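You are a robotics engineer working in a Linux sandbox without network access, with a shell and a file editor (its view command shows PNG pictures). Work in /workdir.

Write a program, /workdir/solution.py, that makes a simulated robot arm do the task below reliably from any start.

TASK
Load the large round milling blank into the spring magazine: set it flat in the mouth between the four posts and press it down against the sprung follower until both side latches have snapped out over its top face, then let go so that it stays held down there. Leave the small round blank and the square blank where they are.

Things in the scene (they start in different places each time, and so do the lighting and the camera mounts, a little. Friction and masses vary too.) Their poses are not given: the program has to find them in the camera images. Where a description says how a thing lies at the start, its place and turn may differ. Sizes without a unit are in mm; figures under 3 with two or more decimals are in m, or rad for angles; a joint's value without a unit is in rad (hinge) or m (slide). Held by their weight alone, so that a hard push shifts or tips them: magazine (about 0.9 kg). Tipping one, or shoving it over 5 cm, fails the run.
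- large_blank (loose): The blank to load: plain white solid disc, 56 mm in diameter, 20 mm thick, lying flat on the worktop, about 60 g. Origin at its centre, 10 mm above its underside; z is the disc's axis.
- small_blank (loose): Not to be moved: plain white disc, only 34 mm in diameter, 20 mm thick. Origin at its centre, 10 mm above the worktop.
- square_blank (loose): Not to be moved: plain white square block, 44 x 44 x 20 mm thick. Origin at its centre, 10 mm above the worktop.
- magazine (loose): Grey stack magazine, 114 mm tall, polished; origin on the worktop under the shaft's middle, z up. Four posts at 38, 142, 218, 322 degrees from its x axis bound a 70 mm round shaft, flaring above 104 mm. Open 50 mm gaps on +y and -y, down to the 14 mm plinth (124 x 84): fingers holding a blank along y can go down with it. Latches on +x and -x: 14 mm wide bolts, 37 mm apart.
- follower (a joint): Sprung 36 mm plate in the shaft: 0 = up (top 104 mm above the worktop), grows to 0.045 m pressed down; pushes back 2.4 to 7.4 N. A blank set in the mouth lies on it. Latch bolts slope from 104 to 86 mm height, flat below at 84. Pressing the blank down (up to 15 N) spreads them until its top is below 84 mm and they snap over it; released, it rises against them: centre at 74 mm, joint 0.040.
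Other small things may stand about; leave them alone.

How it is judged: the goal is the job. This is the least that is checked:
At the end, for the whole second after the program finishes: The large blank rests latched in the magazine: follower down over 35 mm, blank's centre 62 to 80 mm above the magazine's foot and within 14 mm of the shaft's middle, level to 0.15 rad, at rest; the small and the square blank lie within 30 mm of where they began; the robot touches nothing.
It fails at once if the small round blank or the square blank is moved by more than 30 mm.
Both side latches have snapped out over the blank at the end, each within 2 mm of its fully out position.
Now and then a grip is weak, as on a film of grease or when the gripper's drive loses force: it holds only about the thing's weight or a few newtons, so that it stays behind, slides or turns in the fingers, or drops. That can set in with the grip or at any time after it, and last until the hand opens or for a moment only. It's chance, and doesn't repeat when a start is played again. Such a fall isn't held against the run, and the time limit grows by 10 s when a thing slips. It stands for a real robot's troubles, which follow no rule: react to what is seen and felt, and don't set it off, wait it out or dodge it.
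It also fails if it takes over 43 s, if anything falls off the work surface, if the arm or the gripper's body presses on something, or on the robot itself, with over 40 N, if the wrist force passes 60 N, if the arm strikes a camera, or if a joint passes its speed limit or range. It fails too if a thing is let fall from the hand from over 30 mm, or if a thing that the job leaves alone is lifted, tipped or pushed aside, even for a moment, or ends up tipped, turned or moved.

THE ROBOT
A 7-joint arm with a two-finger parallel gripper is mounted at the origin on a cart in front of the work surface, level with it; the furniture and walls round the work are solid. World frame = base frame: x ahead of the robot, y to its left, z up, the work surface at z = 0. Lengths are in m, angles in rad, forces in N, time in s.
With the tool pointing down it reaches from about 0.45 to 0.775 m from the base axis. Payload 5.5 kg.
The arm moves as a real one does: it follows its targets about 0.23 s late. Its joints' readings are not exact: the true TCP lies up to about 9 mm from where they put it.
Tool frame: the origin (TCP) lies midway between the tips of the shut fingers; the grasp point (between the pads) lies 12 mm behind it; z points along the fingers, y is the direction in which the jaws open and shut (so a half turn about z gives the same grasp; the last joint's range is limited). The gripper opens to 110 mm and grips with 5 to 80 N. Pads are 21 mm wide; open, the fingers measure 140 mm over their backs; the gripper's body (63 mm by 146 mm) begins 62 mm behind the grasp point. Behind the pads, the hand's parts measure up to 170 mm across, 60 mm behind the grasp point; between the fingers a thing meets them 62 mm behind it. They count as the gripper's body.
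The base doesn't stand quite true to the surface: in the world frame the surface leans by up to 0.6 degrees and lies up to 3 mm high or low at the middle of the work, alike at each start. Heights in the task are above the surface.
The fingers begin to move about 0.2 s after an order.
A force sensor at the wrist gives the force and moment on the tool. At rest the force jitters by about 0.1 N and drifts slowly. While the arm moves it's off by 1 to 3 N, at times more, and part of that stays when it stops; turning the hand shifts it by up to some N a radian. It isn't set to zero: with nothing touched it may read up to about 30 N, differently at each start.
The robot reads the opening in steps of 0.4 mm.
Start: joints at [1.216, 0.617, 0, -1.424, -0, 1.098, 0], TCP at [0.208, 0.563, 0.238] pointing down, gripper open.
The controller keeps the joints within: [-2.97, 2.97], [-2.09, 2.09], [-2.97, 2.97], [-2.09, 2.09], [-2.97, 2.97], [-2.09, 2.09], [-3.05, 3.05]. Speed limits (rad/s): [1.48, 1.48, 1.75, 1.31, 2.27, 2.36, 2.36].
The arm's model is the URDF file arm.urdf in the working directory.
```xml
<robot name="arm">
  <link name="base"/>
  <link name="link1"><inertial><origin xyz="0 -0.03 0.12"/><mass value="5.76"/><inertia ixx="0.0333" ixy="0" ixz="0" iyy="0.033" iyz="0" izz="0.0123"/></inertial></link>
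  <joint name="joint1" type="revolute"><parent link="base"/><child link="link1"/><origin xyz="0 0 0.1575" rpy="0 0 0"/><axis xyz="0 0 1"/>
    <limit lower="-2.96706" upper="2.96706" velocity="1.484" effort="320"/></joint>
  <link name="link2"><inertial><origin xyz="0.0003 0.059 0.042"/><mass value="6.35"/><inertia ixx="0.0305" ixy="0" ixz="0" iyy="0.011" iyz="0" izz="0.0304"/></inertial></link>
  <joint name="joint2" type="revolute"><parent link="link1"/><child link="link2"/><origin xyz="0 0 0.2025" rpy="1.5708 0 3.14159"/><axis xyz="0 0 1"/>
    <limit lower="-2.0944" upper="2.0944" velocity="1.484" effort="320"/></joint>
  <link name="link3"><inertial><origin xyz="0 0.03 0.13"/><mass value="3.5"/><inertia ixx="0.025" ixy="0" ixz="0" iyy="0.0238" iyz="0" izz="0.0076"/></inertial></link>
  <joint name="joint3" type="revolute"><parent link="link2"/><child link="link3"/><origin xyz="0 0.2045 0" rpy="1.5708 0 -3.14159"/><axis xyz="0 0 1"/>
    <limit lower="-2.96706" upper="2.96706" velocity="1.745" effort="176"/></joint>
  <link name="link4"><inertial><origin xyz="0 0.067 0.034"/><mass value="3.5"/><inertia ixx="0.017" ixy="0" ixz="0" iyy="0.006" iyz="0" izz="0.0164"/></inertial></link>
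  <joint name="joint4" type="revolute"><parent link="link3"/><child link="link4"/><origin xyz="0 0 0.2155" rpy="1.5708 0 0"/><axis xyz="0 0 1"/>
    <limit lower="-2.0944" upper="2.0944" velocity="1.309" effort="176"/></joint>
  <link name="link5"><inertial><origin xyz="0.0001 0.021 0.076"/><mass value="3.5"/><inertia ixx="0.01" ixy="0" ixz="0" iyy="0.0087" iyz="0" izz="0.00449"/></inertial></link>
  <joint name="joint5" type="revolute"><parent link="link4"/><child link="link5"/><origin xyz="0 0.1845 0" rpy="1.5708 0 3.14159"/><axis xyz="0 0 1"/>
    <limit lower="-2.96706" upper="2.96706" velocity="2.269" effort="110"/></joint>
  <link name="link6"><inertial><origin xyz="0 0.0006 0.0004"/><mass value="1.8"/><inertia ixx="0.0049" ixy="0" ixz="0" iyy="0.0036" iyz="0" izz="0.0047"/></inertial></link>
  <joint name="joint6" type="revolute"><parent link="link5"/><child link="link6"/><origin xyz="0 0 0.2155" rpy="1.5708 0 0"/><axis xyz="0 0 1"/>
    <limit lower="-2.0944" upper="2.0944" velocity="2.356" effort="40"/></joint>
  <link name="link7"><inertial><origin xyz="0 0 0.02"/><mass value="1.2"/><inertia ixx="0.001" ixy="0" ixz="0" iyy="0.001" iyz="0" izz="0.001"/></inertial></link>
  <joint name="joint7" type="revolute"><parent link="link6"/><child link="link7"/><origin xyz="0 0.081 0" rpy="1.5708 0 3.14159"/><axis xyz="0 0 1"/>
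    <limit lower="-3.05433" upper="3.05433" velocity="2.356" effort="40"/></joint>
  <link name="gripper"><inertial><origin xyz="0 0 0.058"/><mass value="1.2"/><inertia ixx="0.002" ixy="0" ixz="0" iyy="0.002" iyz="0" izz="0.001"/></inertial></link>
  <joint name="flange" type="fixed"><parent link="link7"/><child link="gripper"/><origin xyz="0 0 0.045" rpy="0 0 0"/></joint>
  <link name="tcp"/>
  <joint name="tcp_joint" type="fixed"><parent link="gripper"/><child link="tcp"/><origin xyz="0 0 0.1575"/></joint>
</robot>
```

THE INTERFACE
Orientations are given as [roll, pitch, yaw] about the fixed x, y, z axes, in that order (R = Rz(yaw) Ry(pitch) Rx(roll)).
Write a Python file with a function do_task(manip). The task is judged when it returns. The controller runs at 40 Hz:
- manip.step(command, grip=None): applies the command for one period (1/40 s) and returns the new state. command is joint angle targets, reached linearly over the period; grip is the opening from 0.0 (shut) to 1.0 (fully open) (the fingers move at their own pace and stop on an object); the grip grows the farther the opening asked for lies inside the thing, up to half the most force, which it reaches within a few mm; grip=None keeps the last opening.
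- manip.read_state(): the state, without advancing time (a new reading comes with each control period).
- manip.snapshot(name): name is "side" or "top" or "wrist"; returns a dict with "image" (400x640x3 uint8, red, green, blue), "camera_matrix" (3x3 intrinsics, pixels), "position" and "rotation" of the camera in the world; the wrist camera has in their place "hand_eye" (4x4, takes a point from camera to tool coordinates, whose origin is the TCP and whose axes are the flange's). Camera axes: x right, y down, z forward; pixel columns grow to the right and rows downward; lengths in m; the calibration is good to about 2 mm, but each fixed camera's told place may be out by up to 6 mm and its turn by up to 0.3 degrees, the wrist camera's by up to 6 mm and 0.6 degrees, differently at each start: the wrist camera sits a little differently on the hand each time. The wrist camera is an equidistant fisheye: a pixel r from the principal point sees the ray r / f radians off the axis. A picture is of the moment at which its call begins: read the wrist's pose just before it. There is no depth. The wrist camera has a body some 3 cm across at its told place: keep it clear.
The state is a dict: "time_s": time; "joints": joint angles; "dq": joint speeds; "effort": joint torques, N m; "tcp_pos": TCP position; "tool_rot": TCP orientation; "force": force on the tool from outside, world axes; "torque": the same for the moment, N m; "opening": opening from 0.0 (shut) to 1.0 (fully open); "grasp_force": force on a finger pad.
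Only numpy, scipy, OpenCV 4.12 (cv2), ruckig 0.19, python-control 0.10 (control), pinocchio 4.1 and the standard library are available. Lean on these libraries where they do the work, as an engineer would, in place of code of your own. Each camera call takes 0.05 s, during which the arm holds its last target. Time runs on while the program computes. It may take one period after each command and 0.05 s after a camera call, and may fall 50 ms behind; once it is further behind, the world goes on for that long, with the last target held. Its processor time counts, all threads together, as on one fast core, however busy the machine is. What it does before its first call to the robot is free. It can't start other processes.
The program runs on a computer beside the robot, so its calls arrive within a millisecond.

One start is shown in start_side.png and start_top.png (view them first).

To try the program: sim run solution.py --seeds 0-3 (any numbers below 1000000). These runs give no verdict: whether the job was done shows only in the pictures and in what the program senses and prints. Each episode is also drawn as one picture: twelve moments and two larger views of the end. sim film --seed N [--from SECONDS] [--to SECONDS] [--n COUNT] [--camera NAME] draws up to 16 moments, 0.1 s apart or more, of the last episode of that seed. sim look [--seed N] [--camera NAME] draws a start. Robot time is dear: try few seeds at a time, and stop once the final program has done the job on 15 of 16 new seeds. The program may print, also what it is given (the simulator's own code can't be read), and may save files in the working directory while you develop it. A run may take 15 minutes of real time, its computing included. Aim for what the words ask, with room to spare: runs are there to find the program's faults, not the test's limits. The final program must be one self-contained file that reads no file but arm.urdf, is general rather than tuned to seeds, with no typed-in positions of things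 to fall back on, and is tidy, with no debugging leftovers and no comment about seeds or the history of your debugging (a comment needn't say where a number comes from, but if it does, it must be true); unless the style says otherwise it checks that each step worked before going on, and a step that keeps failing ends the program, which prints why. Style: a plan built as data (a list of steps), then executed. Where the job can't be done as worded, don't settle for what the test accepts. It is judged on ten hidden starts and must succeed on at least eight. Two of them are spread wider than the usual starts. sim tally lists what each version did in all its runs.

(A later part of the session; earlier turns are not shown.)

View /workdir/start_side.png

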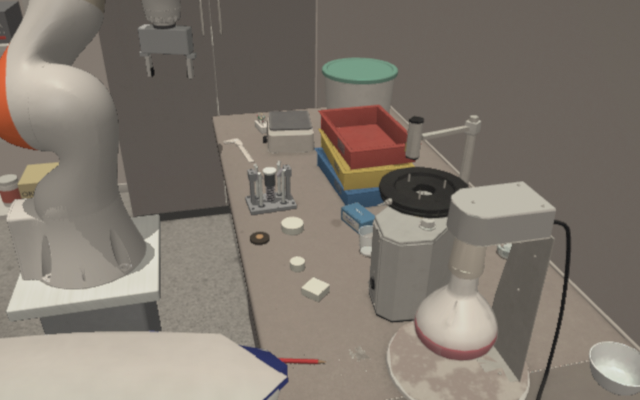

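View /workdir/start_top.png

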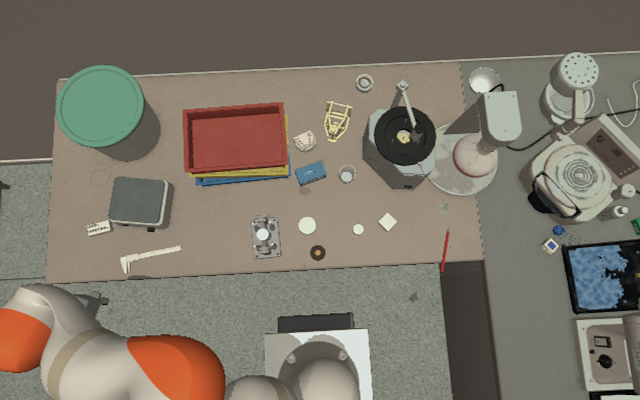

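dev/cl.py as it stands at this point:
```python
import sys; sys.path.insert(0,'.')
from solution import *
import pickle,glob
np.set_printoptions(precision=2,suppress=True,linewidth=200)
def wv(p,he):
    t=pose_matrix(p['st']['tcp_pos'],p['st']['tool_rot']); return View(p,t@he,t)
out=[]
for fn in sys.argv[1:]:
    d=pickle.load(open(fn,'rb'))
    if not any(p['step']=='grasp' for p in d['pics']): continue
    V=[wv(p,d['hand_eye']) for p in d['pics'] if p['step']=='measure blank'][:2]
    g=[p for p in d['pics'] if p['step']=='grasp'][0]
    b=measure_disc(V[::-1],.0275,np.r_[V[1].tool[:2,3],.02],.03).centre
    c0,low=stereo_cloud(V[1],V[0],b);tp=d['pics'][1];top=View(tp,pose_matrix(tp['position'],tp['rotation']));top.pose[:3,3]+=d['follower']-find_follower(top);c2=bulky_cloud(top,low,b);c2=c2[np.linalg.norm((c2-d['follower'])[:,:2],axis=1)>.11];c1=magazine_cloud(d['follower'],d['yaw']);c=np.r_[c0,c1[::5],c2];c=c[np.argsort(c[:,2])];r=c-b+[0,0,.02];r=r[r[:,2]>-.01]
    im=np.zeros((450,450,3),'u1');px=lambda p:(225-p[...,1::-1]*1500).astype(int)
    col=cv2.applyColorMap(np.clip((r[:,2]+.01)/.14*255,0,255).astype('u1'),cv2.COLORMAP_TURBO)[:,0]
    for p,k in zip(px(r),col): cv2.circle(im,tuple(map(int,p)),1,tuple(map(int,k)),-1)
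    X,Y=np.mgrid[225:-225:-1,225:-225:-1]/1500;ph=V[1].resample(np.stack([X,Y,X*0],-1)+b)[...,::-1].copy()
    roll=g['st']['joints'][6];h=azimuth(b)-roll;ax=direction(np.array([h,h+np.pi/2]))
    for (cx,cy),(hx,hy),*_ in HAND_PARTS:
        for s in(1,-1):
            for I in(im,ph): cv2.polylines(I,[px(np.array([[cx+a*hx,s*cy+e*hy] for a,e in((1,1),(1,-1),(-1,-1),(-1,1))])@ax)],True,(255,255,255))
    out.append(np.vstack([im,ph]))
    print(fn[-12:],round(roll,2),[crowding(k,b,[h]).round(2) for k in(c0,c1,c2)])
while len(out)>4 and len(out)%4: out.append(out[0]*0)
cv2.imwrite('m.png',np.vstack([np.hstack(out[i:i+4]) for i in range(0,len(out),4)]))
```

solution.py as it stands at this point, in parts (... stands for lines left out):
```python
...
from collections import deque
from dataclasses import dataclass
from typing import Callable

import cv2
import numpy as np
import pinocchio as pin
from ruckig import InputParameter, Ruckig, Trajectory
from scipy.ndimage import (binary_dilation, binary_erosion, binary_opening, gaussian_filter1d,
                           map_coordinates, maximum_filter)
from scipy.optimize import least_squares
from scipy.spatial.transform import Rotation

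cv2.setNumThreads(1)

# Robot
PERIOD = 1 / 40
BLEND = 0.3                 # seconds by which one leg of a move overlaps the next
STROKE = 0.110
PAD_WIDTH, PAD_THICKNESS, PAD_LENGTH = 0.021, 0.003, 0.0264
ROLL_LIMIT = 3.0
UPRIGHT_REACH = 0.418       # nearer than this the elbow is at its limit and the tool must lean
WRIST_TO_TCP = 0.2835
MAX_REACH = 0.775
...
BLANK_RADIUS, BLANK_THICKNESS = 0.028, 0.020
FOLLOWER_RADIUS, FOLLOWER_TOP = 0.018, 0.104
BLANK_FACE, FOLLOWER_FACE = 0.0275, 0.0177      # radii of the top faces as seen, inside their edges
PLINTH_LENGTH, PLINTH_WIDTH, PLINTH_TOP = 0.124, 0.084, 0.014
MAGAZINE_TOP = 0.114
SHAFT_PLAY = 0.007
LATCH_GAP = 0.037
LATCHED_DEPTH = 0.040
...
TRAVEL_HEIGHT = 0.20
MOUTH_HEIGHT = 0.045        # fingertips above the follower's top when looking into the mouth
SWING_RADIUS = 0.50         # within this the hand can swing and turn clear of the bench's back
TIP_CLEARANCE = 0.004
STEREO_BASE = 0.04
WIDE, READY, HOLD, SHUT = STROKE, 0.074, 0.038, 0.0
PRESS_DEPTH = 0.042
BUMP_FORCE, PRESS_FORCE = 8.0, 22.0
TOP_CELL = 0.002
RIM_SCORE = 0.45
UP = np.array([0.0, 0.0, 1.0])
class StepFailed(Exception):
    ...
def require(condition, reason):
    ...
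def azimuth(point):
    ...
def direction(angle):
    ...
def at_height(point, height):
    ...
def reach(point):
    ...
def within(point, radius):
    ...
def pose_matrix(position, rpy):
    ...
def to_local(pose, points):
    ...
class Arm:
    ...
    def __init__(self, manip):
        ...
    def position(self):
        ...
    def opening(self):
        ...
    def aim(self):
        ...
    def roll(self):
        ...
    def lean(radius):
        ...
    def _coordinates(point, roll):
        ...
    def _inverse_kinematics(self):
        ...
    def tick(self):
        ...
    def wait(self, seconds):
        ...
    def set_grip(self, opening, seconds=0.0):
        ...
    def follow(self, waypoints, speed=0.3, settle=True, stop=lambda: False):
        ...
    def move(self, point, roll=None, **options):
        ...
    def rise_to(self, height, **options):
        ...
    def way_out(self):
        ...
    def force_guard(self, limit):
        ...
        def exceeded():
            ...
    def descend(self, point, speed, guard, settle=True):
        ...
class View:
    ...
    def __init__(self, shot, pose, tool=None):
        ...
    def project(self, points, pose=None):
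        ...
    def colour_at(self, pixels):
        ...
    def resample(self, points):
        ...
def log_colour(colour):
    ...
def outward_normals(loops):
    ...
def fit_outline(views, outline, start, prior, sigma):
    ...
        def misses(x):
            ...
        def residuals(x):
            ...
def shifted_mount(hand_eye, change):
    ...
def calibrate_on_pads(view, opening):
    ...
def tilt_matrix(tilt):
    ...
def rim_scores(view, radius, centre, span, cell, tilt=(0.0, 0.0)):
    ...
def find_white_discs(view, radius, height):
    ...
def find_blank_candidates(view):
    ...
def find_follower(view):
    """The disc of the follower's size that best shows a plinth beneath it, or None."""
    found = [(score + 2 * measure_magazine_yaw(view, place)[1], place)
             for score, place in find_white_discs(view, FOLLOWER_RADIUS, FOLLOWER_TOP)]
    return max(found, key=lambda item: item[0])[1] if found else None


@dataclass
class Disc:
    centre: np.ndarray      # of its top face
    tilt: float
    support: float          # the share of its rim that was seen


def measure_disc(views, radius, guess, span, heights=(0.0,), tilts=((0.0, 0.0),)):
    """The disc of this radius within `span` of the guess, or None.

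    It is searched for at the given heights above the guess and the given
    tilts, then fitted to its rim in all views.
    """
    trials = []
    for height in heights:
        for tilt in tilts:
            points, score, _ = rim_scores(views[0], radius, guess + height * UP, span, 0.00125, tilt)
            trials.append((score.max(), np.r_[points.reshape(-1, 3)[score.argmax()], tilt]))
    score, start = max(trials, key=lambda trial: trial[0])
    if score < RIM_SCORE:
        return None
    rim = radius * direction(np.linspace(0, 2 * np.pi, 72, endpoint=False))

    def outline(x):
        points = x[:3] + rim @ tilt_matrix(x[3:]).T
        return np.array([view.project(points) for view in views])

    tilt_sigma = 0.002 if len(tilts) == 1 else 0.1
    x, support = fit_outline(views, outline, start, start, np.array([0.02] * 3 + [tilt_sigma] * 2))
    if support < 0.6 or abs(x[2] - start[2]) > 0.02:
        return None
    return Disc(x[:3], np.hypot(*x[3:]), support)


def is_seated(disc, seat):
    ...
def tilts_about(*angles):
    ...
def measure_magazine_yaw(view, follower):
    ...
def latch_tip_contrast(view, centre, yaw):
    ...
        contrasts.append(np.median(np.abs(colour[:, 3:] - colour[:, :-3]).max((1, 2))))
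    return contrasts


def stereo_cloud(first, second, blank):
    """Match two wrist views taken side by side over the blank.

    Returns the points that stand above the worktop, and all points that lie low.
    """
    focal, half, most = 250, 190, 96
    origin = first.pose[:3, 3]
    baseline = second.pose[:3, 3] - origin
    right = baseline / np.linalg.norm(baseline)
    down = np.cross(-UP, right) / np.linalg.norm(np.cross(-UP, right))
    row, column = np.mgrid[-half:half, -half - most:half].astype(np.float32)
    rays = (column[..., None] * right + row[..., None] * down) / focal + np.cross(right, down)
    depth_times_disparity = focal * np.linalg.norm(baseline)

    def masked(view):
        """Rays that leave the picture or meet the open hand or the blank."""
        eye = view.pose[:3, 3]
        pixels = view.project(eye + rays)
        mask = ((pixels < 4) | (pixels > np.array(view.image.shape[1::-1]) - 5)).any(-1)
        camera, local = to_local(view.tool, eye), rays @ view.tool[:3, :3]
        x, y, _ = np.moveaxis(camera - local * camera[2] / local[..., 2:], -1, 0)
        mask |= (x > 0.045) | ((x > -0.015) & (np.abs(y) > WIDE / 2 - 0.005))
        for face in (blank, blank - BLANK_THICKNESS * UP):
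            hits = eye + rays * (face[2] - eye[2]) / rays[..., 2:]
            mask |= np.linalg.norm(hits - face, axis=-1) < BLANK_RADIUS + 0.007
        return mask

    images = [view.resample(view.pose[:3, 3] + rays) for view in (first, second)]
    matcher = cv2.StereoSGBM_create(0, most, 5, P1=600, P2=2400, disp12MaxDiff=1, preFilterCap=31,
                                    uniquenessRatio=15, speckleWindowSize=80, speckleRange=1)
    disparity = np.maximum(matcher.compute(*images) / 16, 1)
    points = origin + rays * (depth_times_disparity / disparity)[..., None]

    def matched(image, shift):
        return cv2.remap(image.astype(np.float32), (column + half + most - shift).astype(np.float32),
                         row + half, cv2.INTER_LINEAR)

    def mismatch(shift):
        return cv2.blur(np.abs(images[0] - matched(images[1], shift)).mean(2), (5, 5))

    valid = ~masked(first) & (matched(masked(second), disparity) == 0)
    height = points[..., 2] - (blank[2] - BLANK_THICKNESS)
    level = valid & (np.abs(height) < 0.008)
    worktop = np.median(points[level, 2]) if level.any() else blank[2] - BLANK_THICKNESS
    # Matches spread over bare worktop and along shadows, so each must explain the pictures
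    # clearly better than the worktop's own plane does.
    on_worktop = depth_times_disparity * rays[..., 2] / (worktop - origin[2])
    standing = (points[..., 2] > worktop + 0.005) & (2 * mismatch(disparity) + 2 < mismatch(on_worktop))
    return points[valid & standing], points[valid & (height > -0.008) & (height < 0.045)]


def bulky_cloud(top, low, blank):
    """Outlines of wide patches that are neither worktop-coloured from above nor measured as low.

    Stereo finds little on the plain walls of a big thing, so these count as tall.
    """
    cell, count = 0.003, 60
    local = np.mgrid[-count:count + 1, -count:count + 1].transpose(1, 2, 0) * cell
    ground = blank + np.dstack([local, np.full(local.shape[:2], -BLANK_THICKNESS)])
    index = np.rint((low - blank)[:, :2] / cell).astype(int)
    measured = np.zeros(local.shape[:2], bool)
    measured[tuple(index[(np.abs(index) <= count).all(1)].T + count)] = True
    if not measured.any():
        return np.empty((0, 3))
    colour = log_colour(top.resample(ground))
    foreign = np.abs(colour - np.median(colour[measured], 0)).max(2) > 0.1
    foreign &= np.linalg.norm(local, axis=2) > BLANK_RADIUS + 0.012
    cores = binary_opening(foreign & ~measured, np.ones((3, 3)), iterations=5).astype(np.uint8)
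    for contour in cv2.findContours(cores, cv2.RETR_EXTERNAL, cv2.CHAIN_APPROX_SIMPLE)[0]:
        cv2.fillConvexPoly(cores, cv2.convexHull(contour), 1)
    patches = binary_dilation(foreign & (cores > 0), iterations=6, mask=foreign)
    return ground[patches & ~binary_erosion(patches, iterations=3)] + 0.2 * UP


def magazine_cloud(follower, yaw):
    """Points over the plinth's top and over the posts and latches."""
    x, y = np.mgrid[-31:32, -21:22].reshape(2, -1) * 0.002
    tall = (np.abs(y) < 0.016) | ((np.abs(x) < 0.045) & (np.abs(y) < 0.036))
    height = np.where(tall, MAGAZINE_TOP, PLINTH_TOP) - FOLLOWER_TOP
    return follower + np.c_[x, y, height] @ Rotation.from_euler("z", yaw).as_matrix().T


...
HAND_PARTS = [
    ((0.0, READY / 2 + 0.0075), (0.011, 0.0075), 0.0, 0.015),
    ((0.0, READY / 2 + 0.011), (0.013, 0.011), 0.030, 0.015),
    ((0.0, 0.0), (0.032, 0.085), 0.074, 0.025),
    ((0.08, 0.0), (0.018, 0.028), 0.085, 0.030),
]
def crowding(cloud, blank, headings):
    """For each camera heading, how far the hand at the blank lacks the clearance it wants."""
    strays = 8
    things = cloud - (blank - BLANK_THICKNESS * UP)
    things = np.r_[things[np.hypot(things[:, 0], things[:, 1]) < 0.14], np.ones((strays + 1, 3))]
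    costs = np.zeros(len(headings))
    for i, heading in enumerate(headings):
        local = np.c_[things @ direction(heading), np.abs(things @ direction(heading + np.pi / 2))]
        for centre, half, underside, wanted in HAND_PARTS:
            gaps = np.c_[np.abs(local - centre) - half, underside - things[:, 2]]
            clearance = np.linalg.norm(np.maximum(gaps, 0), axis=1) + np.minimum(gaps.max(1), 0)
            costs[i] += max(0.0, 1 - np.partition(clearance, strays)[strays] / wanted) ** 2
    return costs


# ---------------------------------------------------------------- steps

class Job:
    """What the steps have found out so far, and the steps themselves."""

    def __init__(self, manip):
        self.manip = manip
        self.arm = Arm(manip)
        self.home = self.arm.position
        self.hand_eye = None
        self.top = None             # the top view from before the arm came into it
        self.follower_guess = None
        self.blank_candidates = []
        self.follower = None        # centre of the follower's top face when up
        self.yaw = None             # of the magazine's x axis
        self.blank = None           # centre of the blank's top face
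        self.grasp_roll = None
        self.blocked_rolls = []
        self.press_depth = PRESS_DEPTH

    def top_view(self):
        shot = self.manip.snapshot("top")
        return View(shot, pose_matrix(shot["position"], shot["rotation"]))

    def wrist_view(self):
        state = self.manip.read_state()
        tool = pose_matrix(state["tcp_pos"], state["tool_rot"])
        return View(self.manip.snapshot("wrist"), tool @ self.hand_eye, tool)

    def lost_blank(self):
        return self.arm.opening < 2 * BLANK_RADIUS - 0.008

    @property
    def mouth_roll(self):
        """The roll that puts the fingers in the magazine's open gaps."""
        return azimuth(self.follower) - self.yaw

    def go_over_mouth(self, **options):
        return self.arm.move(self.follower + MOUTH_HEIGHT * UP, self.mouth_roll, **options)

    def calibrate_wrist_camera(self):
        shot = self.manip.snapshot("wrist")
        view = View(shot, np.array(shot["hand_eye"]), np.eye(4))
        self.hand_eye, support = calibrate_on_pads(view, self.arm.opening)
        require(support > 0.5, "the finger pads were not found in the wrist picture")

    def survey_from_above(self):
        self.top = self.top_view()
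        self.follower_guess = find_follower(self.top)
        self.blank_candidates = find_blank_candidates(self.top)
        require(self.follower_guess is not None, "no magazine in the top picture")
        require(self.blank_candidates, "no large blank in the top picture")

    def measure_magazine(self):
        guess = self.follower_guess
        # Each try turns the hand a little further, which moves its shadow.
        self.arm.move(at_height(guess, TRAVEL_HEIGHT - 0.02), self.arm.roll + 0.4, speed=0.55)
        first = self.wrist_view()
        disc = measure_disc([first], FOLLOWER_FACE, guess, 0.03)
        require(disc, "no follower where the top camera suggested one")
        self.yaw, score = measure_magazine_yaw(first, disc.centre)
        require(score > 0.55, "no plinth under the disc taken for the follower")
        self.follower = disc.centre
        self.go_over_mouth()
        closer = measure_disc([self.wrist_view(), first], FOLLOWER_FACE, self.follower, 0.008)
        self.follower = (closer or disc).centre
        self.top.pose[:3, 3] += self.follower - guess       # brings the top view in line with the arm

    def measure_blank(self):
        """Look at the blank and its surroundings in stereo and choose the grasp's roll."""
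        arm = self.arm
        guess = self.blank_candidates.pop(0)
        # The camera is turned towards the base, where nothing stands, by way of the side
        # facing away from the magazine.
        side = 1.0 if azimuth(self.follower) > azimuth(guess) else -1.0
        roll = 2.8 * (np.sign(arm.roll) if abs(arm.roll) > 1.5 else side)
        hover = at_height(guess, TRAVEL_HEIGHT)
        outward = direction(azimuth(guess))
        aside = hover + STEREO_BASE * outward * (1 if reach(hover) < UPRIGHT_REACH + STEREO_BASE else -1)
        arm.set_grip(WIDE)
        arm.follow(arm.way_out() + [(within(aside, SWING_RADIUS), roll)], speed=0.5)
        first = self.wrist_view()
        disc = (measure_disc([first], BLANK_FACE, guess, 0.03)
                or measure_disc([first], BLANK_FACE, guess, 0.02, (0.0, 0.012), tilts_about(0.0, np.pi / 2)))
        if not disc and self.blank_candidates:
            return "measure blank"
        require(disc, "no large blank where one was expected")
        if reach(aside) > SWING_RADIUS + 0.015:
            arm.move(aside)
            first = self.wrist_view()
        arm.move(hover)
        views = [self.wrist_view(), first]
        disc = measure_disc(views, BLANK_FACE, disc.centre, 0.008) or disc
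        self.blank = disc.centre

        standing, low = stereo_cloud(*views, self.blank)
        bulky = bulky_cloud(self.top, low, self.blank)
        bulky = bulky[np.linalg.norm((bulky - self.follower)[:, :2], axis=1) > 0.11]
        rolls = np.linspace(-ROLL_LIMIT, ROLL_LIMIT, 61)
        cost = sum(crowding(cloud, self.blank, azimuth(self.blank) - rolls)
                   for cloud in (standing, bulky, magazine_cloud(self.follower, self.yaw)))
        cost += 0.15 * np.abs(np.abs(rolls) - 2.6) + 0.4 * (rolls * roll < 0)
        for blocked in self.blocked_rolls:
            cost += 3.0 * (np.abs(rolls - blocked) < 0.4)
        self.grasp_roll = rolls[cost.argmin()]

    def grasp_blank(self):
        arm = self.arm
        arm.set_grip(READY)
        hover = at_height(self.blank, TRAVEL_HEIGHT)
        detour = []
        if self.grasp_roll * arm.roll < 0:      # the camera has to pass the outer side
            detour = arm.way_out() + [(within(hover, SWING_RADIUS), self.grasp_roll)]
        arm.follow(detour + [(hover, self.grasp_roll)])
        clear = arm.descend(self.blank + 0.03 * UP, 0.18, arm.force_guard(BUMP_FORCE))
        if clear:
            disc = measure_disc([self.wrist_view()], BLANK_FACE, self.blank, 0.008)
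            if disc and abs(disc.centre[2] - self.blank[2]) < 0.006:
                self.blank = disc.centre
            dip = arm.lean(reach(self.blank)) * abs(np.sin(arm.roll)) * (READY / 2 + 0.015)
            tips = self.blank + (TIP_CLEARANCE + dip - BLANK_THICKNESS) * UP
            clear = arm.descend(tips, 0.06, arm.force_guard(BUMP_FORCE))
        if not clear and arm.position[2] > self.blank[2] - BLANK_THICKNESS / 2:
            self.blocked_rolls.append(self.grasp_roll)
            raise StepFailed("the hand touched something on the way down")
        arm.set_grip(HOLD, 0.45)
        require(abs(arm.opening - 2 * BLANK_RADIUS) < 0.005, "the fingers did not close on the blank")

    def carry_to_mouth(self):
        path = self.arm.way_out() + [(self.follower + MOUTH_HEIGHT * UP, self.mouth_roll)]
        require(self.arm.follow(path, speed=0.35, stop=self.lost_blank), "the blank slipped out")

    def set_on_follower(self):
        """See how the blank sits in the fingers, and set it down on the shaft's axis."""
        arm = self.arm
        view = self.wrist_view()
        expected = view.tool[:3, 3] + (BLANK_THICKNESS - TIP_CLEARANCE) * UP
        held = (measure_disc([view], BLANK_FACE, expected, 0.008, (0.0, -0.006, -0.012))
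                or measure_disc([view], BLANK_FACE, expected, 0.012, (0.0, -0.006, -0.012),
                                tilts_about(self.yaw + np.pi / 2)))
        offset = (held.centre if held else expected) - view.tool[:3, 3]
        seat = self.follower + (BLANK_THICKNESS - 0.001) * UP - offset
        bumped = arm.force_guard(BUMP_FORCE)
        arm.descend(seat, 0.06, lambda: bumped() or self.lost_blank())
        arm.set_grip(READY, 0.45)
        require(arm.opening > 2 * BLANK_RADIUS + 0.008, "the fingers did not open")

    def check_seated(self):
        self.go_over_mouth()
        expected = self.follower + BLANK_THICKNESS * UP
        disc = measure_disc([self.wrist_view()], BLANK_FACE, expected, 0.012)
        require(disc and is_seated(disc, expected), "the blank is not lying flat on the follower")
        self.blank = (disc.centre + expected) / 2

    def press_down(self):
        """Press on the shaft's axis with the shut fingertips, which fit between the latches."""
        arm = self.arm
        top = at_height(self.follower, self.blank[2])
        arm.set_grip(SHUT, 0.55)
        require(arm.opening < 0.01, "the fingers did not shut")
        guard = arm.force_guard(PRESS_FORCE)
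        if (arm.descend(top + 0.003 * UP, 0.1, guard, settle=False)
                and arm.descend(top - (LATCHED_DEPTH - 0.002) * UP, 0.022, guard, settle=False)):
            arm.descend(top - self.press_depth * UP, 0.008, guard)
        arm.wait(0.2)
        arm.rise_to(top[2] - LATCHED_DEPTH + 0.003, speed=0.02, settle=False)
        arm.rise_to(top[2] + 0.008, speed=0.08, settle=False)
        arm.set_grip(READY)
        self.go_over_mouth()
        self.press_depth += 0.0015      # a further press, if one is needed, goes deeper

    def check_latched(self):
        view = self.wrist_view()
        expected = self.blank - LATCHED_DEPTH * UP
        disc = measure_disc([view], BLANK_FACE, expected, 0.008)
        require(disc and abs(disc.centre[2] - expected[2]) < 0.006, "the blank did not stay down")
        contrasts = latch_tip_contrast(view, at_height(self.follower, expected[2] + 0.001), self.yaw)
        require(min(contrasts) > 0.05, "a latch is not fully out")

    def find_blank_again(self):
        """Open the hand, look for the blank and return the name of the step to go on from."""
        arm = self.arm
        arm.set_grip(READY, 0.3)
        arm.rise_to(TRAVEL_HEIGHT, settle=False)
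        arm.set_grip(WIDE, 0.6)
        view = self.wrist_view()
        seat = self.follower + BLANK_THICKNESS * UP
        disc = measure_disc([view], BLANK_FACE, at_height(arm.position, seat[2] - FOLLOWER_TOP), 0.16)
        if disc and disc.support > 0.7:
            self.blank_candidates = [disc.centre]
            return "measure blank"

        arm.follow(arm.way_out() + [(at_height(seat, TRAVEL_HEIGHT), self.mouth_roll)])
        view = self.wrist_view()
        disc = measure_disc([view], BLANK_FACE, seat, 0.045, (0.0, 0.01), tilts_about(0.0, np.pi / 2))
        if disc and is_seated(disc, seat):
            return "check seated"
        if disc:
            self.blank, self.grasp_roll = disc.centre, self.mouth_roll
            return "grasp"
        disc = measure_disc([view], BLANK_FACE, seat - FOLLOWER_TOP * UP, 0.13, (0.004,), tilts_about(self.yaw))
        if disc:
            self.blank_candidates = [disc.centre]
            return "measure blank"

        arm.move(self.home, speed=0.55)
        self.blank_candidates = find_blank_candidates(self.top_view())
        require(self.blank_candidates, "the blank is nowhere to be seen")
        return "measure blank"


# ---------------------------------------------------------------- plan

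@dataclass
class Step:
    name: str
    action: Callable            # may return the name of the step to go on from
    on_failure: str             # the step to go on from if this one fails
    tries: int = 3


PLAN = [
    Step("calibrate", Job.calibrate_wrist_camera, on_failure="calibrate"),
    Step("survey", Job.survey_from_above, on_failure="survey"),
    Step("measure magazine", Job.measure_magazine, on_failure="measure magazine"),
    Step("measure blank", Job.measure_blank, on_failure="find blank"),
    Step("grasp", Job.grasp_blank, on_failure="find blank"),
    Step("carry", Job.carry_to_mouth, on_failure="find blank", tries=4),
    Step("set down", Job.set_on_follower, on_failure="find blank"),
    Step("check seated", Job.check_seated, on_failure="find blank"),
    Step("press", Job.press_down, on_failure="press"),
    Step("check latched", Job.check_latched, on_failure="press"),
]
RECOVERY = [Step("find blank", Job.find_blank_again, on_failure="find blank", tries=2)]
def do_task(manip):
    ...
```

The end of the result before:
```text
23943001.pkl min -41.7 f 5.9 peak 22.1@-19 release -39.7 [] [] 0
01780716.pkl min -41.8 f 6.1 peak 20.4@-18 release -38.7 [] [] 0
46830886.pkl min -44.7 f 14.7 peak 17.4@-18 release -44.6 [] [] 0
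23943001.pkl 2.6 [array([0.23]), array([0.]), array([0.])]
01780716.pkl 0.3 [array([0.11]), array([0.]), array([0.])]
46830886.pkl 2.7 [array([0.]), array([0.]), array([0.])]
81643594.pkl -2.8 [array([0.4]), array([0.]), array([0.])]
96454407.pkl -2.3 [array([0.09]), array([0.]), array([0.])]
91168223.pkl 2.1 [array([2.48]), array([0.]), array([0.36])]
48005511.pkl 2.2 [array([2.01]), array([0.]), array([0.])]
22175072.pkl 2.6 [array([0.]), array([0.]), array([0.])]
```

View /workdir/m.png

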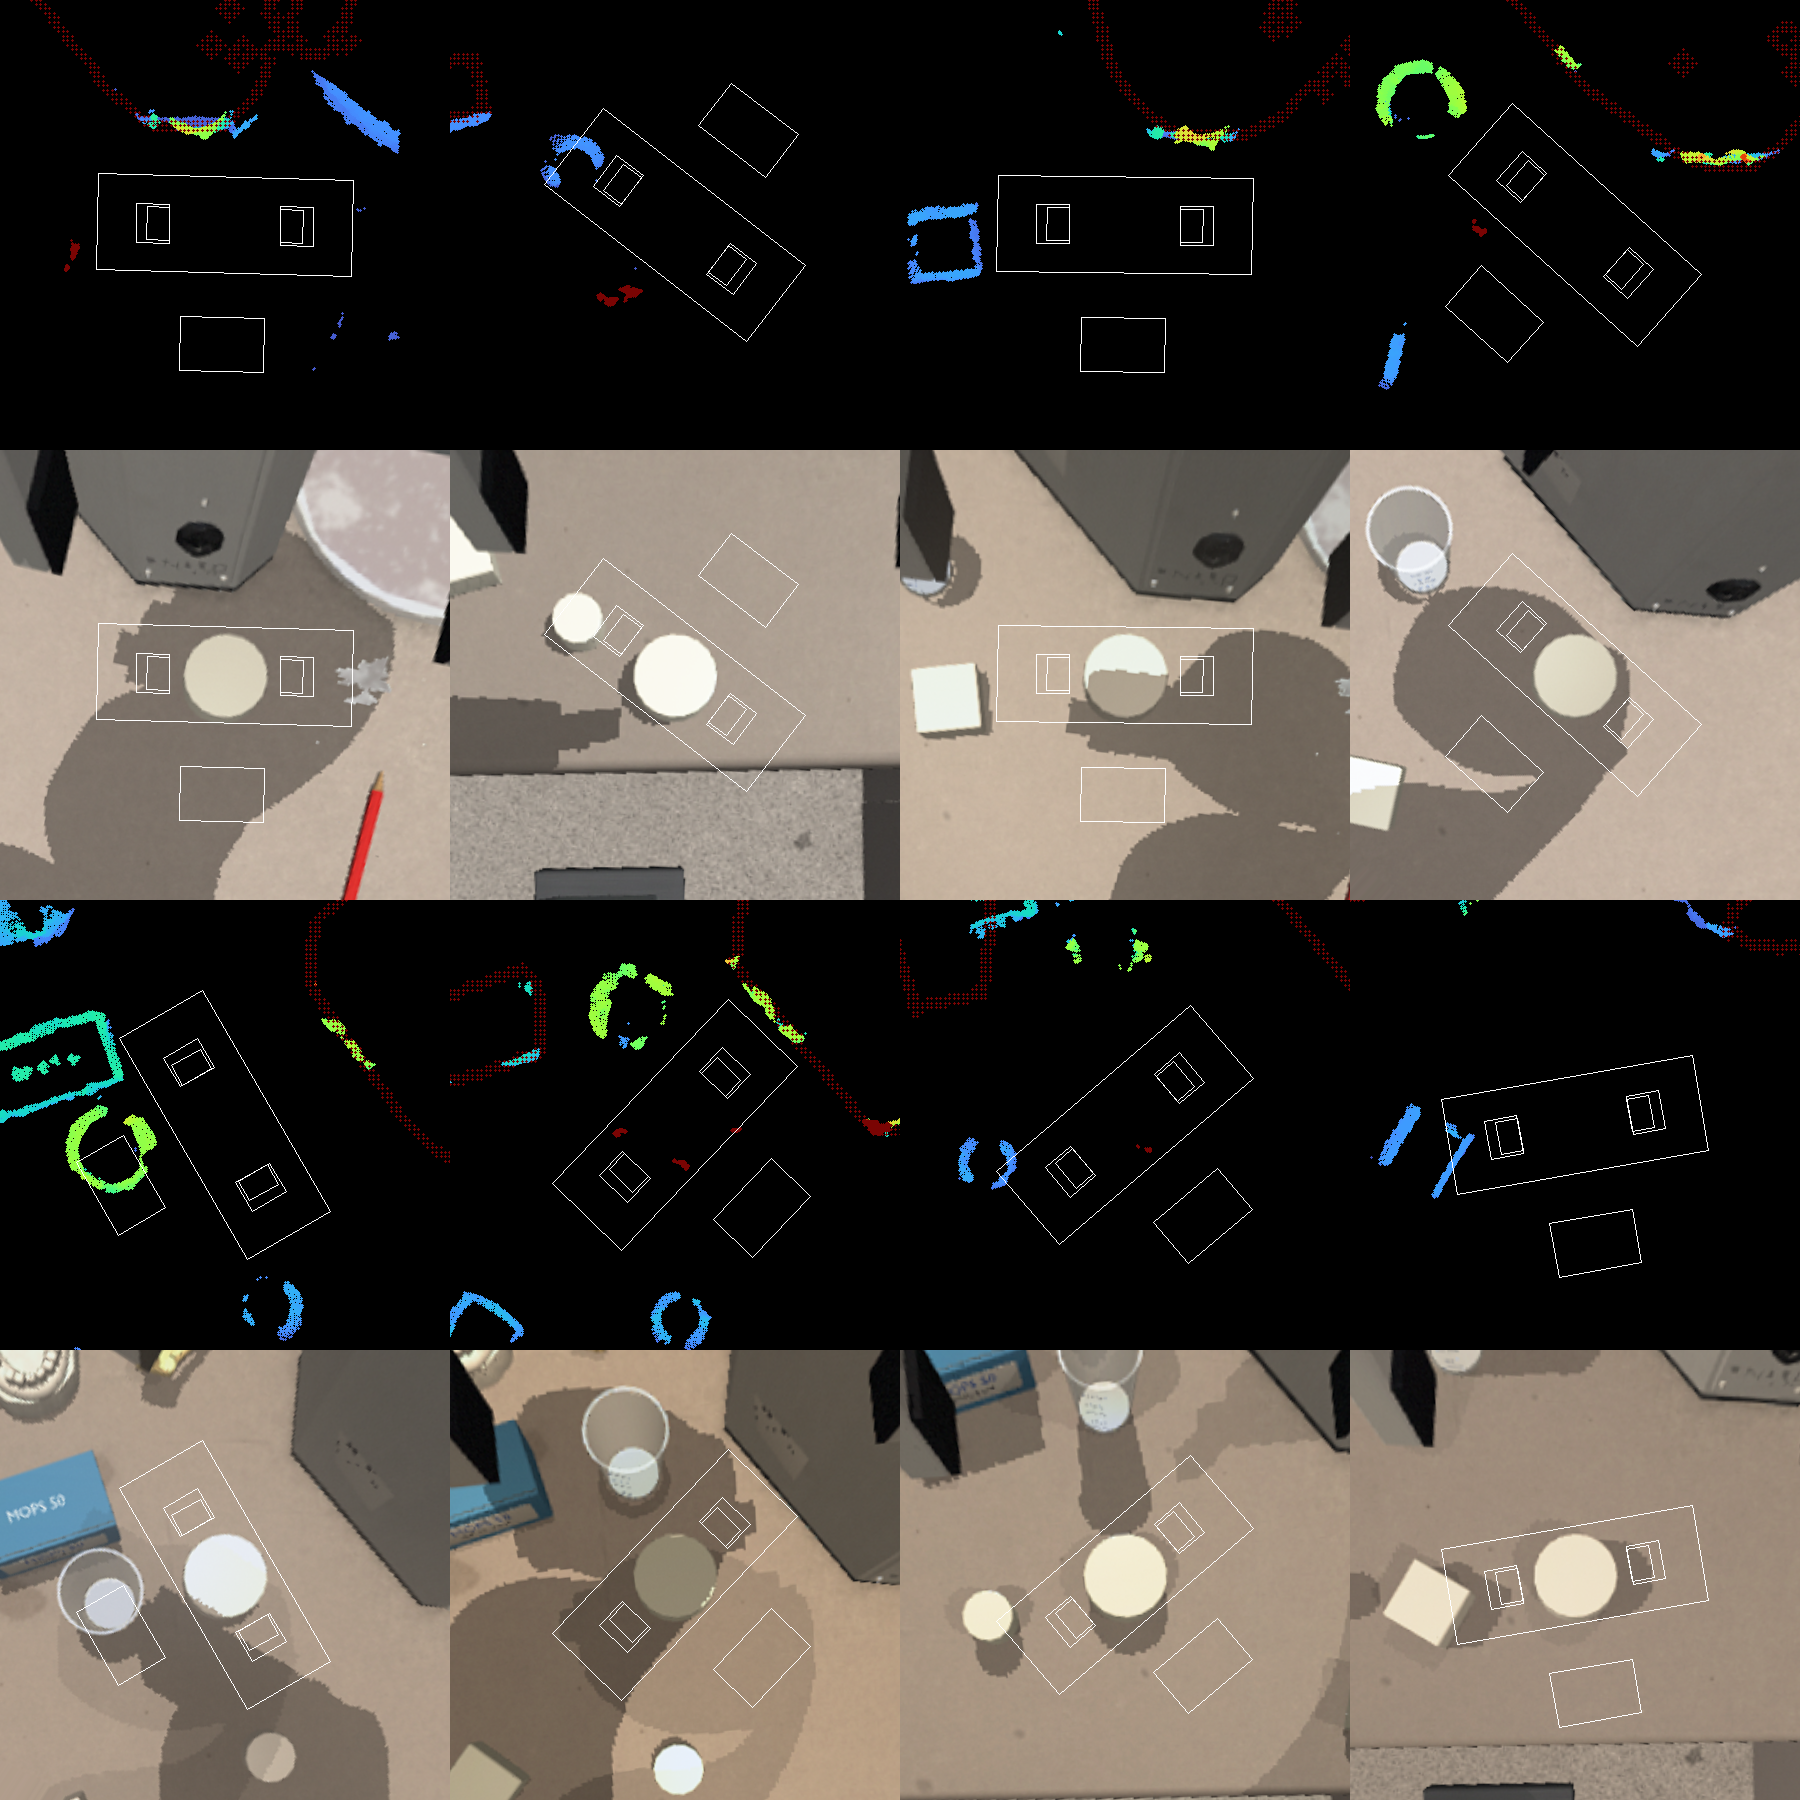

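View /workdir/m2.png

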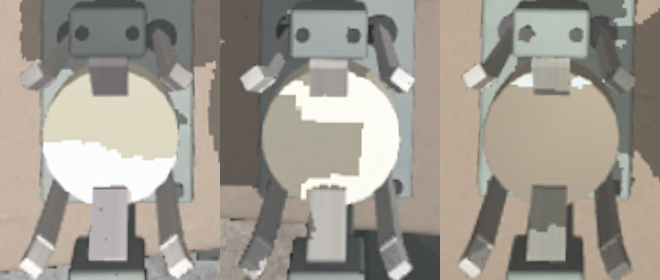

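```bash
cd /workdir; python3 - <<'E'
s=open('solution.py').read()
def rep(a,b):
    global s
    assert s.count(a)==1,(a,s.count(a)); s=s.replace(a,b)
def between(a,b,new):
    global s
    i=s.index(a); j=s.index(b,i); s=s[:i]+new+s[j:]
rep('''    Returns the points that stand above the worktop, and all points that lie low.
''','''    Returns the matched points, relative to the worktop under the blank, and which of
    them clearly stand above it.
''')
rep('''    return points[valid & standing], points[valid & (height > -0.008) & (height < 0.045)]
''','''    return points[valid] - at_height(blank, worktop), standing[valid]
''')
between('def bulky_cloud','def magazine_cloud','''def obstacle_clouds(top, views, blank):
    """Three sets of points that the hand must keep clear of, from stereo and the top view."""
    cell, count = 0.003, 60
    foot = blank - BLANK_THICKNESS * UP
    local = np.mgrid[-count:count + 1, -count:count + 1].transpose(1, 2, 0) * cell
    ground = foot + np.dstack([local, np.zeros(local.shape[:2])])
    points, standing = stereo_cloud(*views, blank)

    def cells(offsets):
        return tuple(np.clip(np.rint(offsets[:, :2] / cell).astype(int) + count, 0, 2 * count).T)

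    level, low = np.zeros((2, *local.shape[:2]), bool)
    level[cells(points[np.abs(points[:, 2]) < 0.005])] = True
    low[cells(points[(points[:, 2] > -0.008) & (points[:, 2] < 0.045)])] = True
    colour = log_colour(top.resample(ground))
    around = np.linalg.norm(local, axis=2) > BLANK_RADIUS + 0.012
    foreign = around & (np.abs(colour - np.median(colour[level | ~level.any()], 0)).max(2) > 0.1)

    # Moving shadows give stray matches: the top camera must see something there too.
    matched = foot + points[standing & (points[:, 2] < 0.12)]
    eye = top.pose[:3, 3]
    behind = eye + (matched - eye) * (foot[2] - eye[2]) / (matched[:, 2:] - eye[2])
    matched = matched[binary_dilation(foreign, iterations=2)[cells(behind - foot)]]

    # Small bright patches, such as the other blanks.
    bright = white_tophat(log_colour(top.resample(ground + BLANK_THICKNESS * UP)).mean(2), 23) > 0.15
    small = ground[binary_opening(bright & around & ~level, iterations=2)] + BLANK_THICKNESS * UP

    # Stereo finds little on the plain walls of a big thing, so wide unmatched patches count as
    # tall, except on the base's side, where they are the floor beyond the bench.
    cores = binary_opening(foreign & ~low & (local[..., 0] > -0.03), np.ones((11, 11))).astype(np.uint8)
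    for contour in cv2.findContours(cores, cv2.RETR_EXTERNAL, cv2.CHAIN_APPROX_SIMPLE)[0]:
        cv2.fillConvexPoly(cores, cv2.convexHull(contour), 1)
    patches = binary_dilation(foreign & (cores > 0), iterations=6, mask=foreign)
    bulky = ground[patches & ~binary_erosion(patches, iterations=3)] + 0.2 * UP
    return matched, small, bulky


''')
rep("map_coordinates, maximum_filter)","map_coordinates, maximum_filter, white_tophat)")
between('        standing, low = stereo_cloud','        cost += 0.15','''        matched, small, bulky = obstacle_clouds(self.top, views, self.blank)
        bulky = bulky[reach(bulky - self.follower) > 0.11]      # the magazine's true shape is known
        rolls = np.linspace(-ROLL_LIMIT, ROLL_LIMIT, 61)
        cost = sum(crowding(cloud, self.blank, azimuth(self.blank) - rolls)
                   for cloud in (matched, small, bulky, magazine_cloud(self.follower, self.yaw)))
''')
rep("tilts=((0.0, 0.0),)):","tilts=((0.0, 0.0),), min_support=0.6):"); rep("support < 0.6 or","support < min_support or")
rep('''        disc = measure_disc([view], BLANK_FACE, expected, 0.008)
        require(disc and abs(disc.centre[2] - expected[2]) < 0.006''','''        disc = measure_disc([view], BLANK_FACE, expected, 0.008, min_support=0.4)     # the bolts hide part
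        require(disc and abs(disc.centre[2] - expected[2]) < 0.008''')
rep('Job.check_latched, on_failure="press")','Job.check_latched, on_failure="press", tries=2)')
rep("    support: float          # the share of its rim that was seen\n",""); rep("np.hypot(*x[3:]), support)","np.hypot(*x[3:]))")

between('    def measure_blank(self)','        matched, small','''    def blank_on_worktop(self, views, guess, span):
        """The blank near `guess`, lying flat or leaning on something low, or None."""
        guess = at_height(guess, self.follower[2] - FOLLOWER_TOP + BLANK_THICKNESS)
        disc = measure_disc(views, BLANK_FACE, guess, span)
        if not disc or abs(disc.centre[2] - guess[2]) > 0.009:
            disc = measure_disc(views, BLANK_FACE, guess, span, (0.006, 0.018), tilts_about(0.0, np.pi / 2))
        return disc if disc and -0.009 < disc.centre[2] - guess[2] < 0.025 else None

    def look_at_candidate(self, guess):
        """Take two views side by side over `guess`; returns them and the blank in them, if any."""
        arm = self.arm
        # The camera is turned towards the base, where nothing stands, by way of the side
        # facing away from the magazine.
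        side = np.sign(arm.roll if abs(arm.roll) > 1.5 else azimuth(self.follower) - azimuth(guess))
        hover = at_height(guess, TRAVEL_HEIGHT)
        shift = STEREO_BASE if reach(hover) < UPRIGHT_REACH + STEREO_BASE else -STEREO_BASE
        aside = hover + shift * direction(azimuth(guess))
        arm.set_grip(WIDE)
        arm.follow(arm.way_out() + [(within(aside, SWING_RADIUS), 2.8 * side)], speed=0.5)
        first = self.wrist_view()
        disc = self.blank_on_worktop([first], guess, 0.03)
        if not disc:
            return None, None
        if reach(aside) > SWING_RADIUS + 0.015:
            arm.move(aside)
            first = self.wrist_view()
        arm.move(hover)
        views = [self.wrist_view(), first]
        return views, self.blank_on_worktop(views, disc.centre, 0.012)

    def measure_blank(self):
        """Confirm the blank in stereo and choose the grasp's roll for room round it."""
        views = disc = None
        while self.blank_candidates and not disc:
            views, disc = self.look_at_candidate(self.blank_candidates.pop(0))
        require(disc, "no large blank where one was expected")
        self.blank = disc.centre

''')
rep("0.4 * (rolls * roll < 0)","0.4 * (rolls * self.arm.roll < 0)")
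between('    def find_blank_again','# ---------------------------------------------------------------- plan','''    def blanks_in_view(self, view):
        """Places on the worktop that look like the blank, nearest to the hand first."""
        below = at_height(view.tool[:3, 3], self.follower[2] - FOLLOWER_TOP + BLANK_THICKNESS)
        points, score, _ = rim_scores(view, BLANK_FACE, below, 0.2, TOP_CELL)
        places = points[(score == maximum_filter(score, 21)) & (score > RIM_SCORE - 0.1)]
        places = sorted(places, key=lambda place: reach(place - below))[:4]
        return [disc.centre for disc in (self.blank_on_worktop([view], place, 0.012) for place in places) if disc]

    def find_blank_again(self):
        """Open the hand, look for the blank and return the name of the step to go on from."""
        arm = self.arm
        arm.set_grip(READY, 0.3)
        arm.rise_to(TRAVEL_HEIGHT, settle=False)
        arm.set_grip(WIDE, 0.5)
        seat = self.follower + BLANK_THICKNESS * UP
        if reach(arm.position - seat) > 0.08:
            self.blank_candidates = self.blanks_in_view(self.wrist_view())
            if self.blank_candidates:
                return "measure blank"

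        arm.follow(arm.way_out() + [(at_height(seat, TRAVEL_HEIGHT), self.mouth_roll)], speed=0.5)
        view = self.wrist_view()
        disc = measure_disc([view], BLANK_FACE, seat, 0.045, (0.0, 0.01), tilts_about(0.0, np.pi / 2))
        if disc and is_seated(disc, seat):
            return "check seated"
        if disc:
            self.blank, self.grasp_roll = disc.centre, self.mouth_roll
            return "grasp"

        self.blank_candidates = self.blanks_in_view(view)
        if not self.blank_candidates:
            arm.move(self.home, speed=0.55)
            self.blank_candidates = find_blank_candidates(self.top_view())
        require(self.blank_candidates, "the blank is nowhere to be seen")
        return "measure blank"


''')
open('solution.py','w').write(s)
s=open('dev/cl.py').read()
i=s.index('c0,low=');j=s.index('c=c[np.argsort')
s=s[:i]+"tp=d['pics'][1];top=View(tp,pose_matrix(tp['position'],tp['rotation']));top.pose[:3,3]+=d['follower']-find_follower(top);c0,c3,c2=obstacle_clouds(top,V[::-1],b);c2=c2[reach(c2-d['follower'])>.11];c1=magazine_cloud(d['follower'],d['yaw']);c=np.r_[c0,c1[::5],c2,c3];"+s[j:]
rep("if p['step']=='measure blank'][:2]","if p['step']=='measure blank' and p['st']['time_s']<min(q['st']['time_s'] for q in d['pics'] if q['step']=='grasp')][-2:]")
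rep("roll=g['st']['joints'][6];","rs=np.linspace(-3,3,61);cost=sum(crowding(k,b,azimuth(b)-rs) for k in(c0,c1,c2,c3))+.15*abs(abs(rs)-2.6)+.4*(rs<0);roll=rs[cost.argmin()];")
rep("for k in(c0,c1,c2)])","for k in(c0,c1,c2,c3)],'was',g['st']['joints'][6].round(1))")
open('dev/cl.py','w').write(s)
E
python3 dev/cl.py dev/rec/* dev/old/*81643594* dev/old/*96454407* dev/old/*91168223* dev/old/*48005511* dev/old/*75224462*
```

View /workdir/m.png

```text
23943001.pkl 2.6 [array([0.]), array([0.]), array([0.]), array([0.])] was 2.6
01780716.pkl 2.6 [array([0.]), array([0.]), array([0.]), array([0.])] was 0.3
46830886.pkl 2.7 [array([0.]), array([0.]), array([0.01]), array([0.])] was 2.7
81643594.pkl 3.0 [array([0.]), array([0.]), array([0.]), array([0.])] was -2.8
96454407.pkl 1.7 [array([0.03]), array([0.]), array([0.29]), array([0.])] was -2.3
91168223.pkl 2.9 [array([0.]), array([0.]), array([0.19]), array([0.])] was 2.1
48005511.pkl 2.6 [array([0.]), array([0.]), array([0.]), array([0.])] was 2.2
75224462.pkl 2.5 [array([0.]), array([0.]), array([0.]), array([0.])] was 2.9
```

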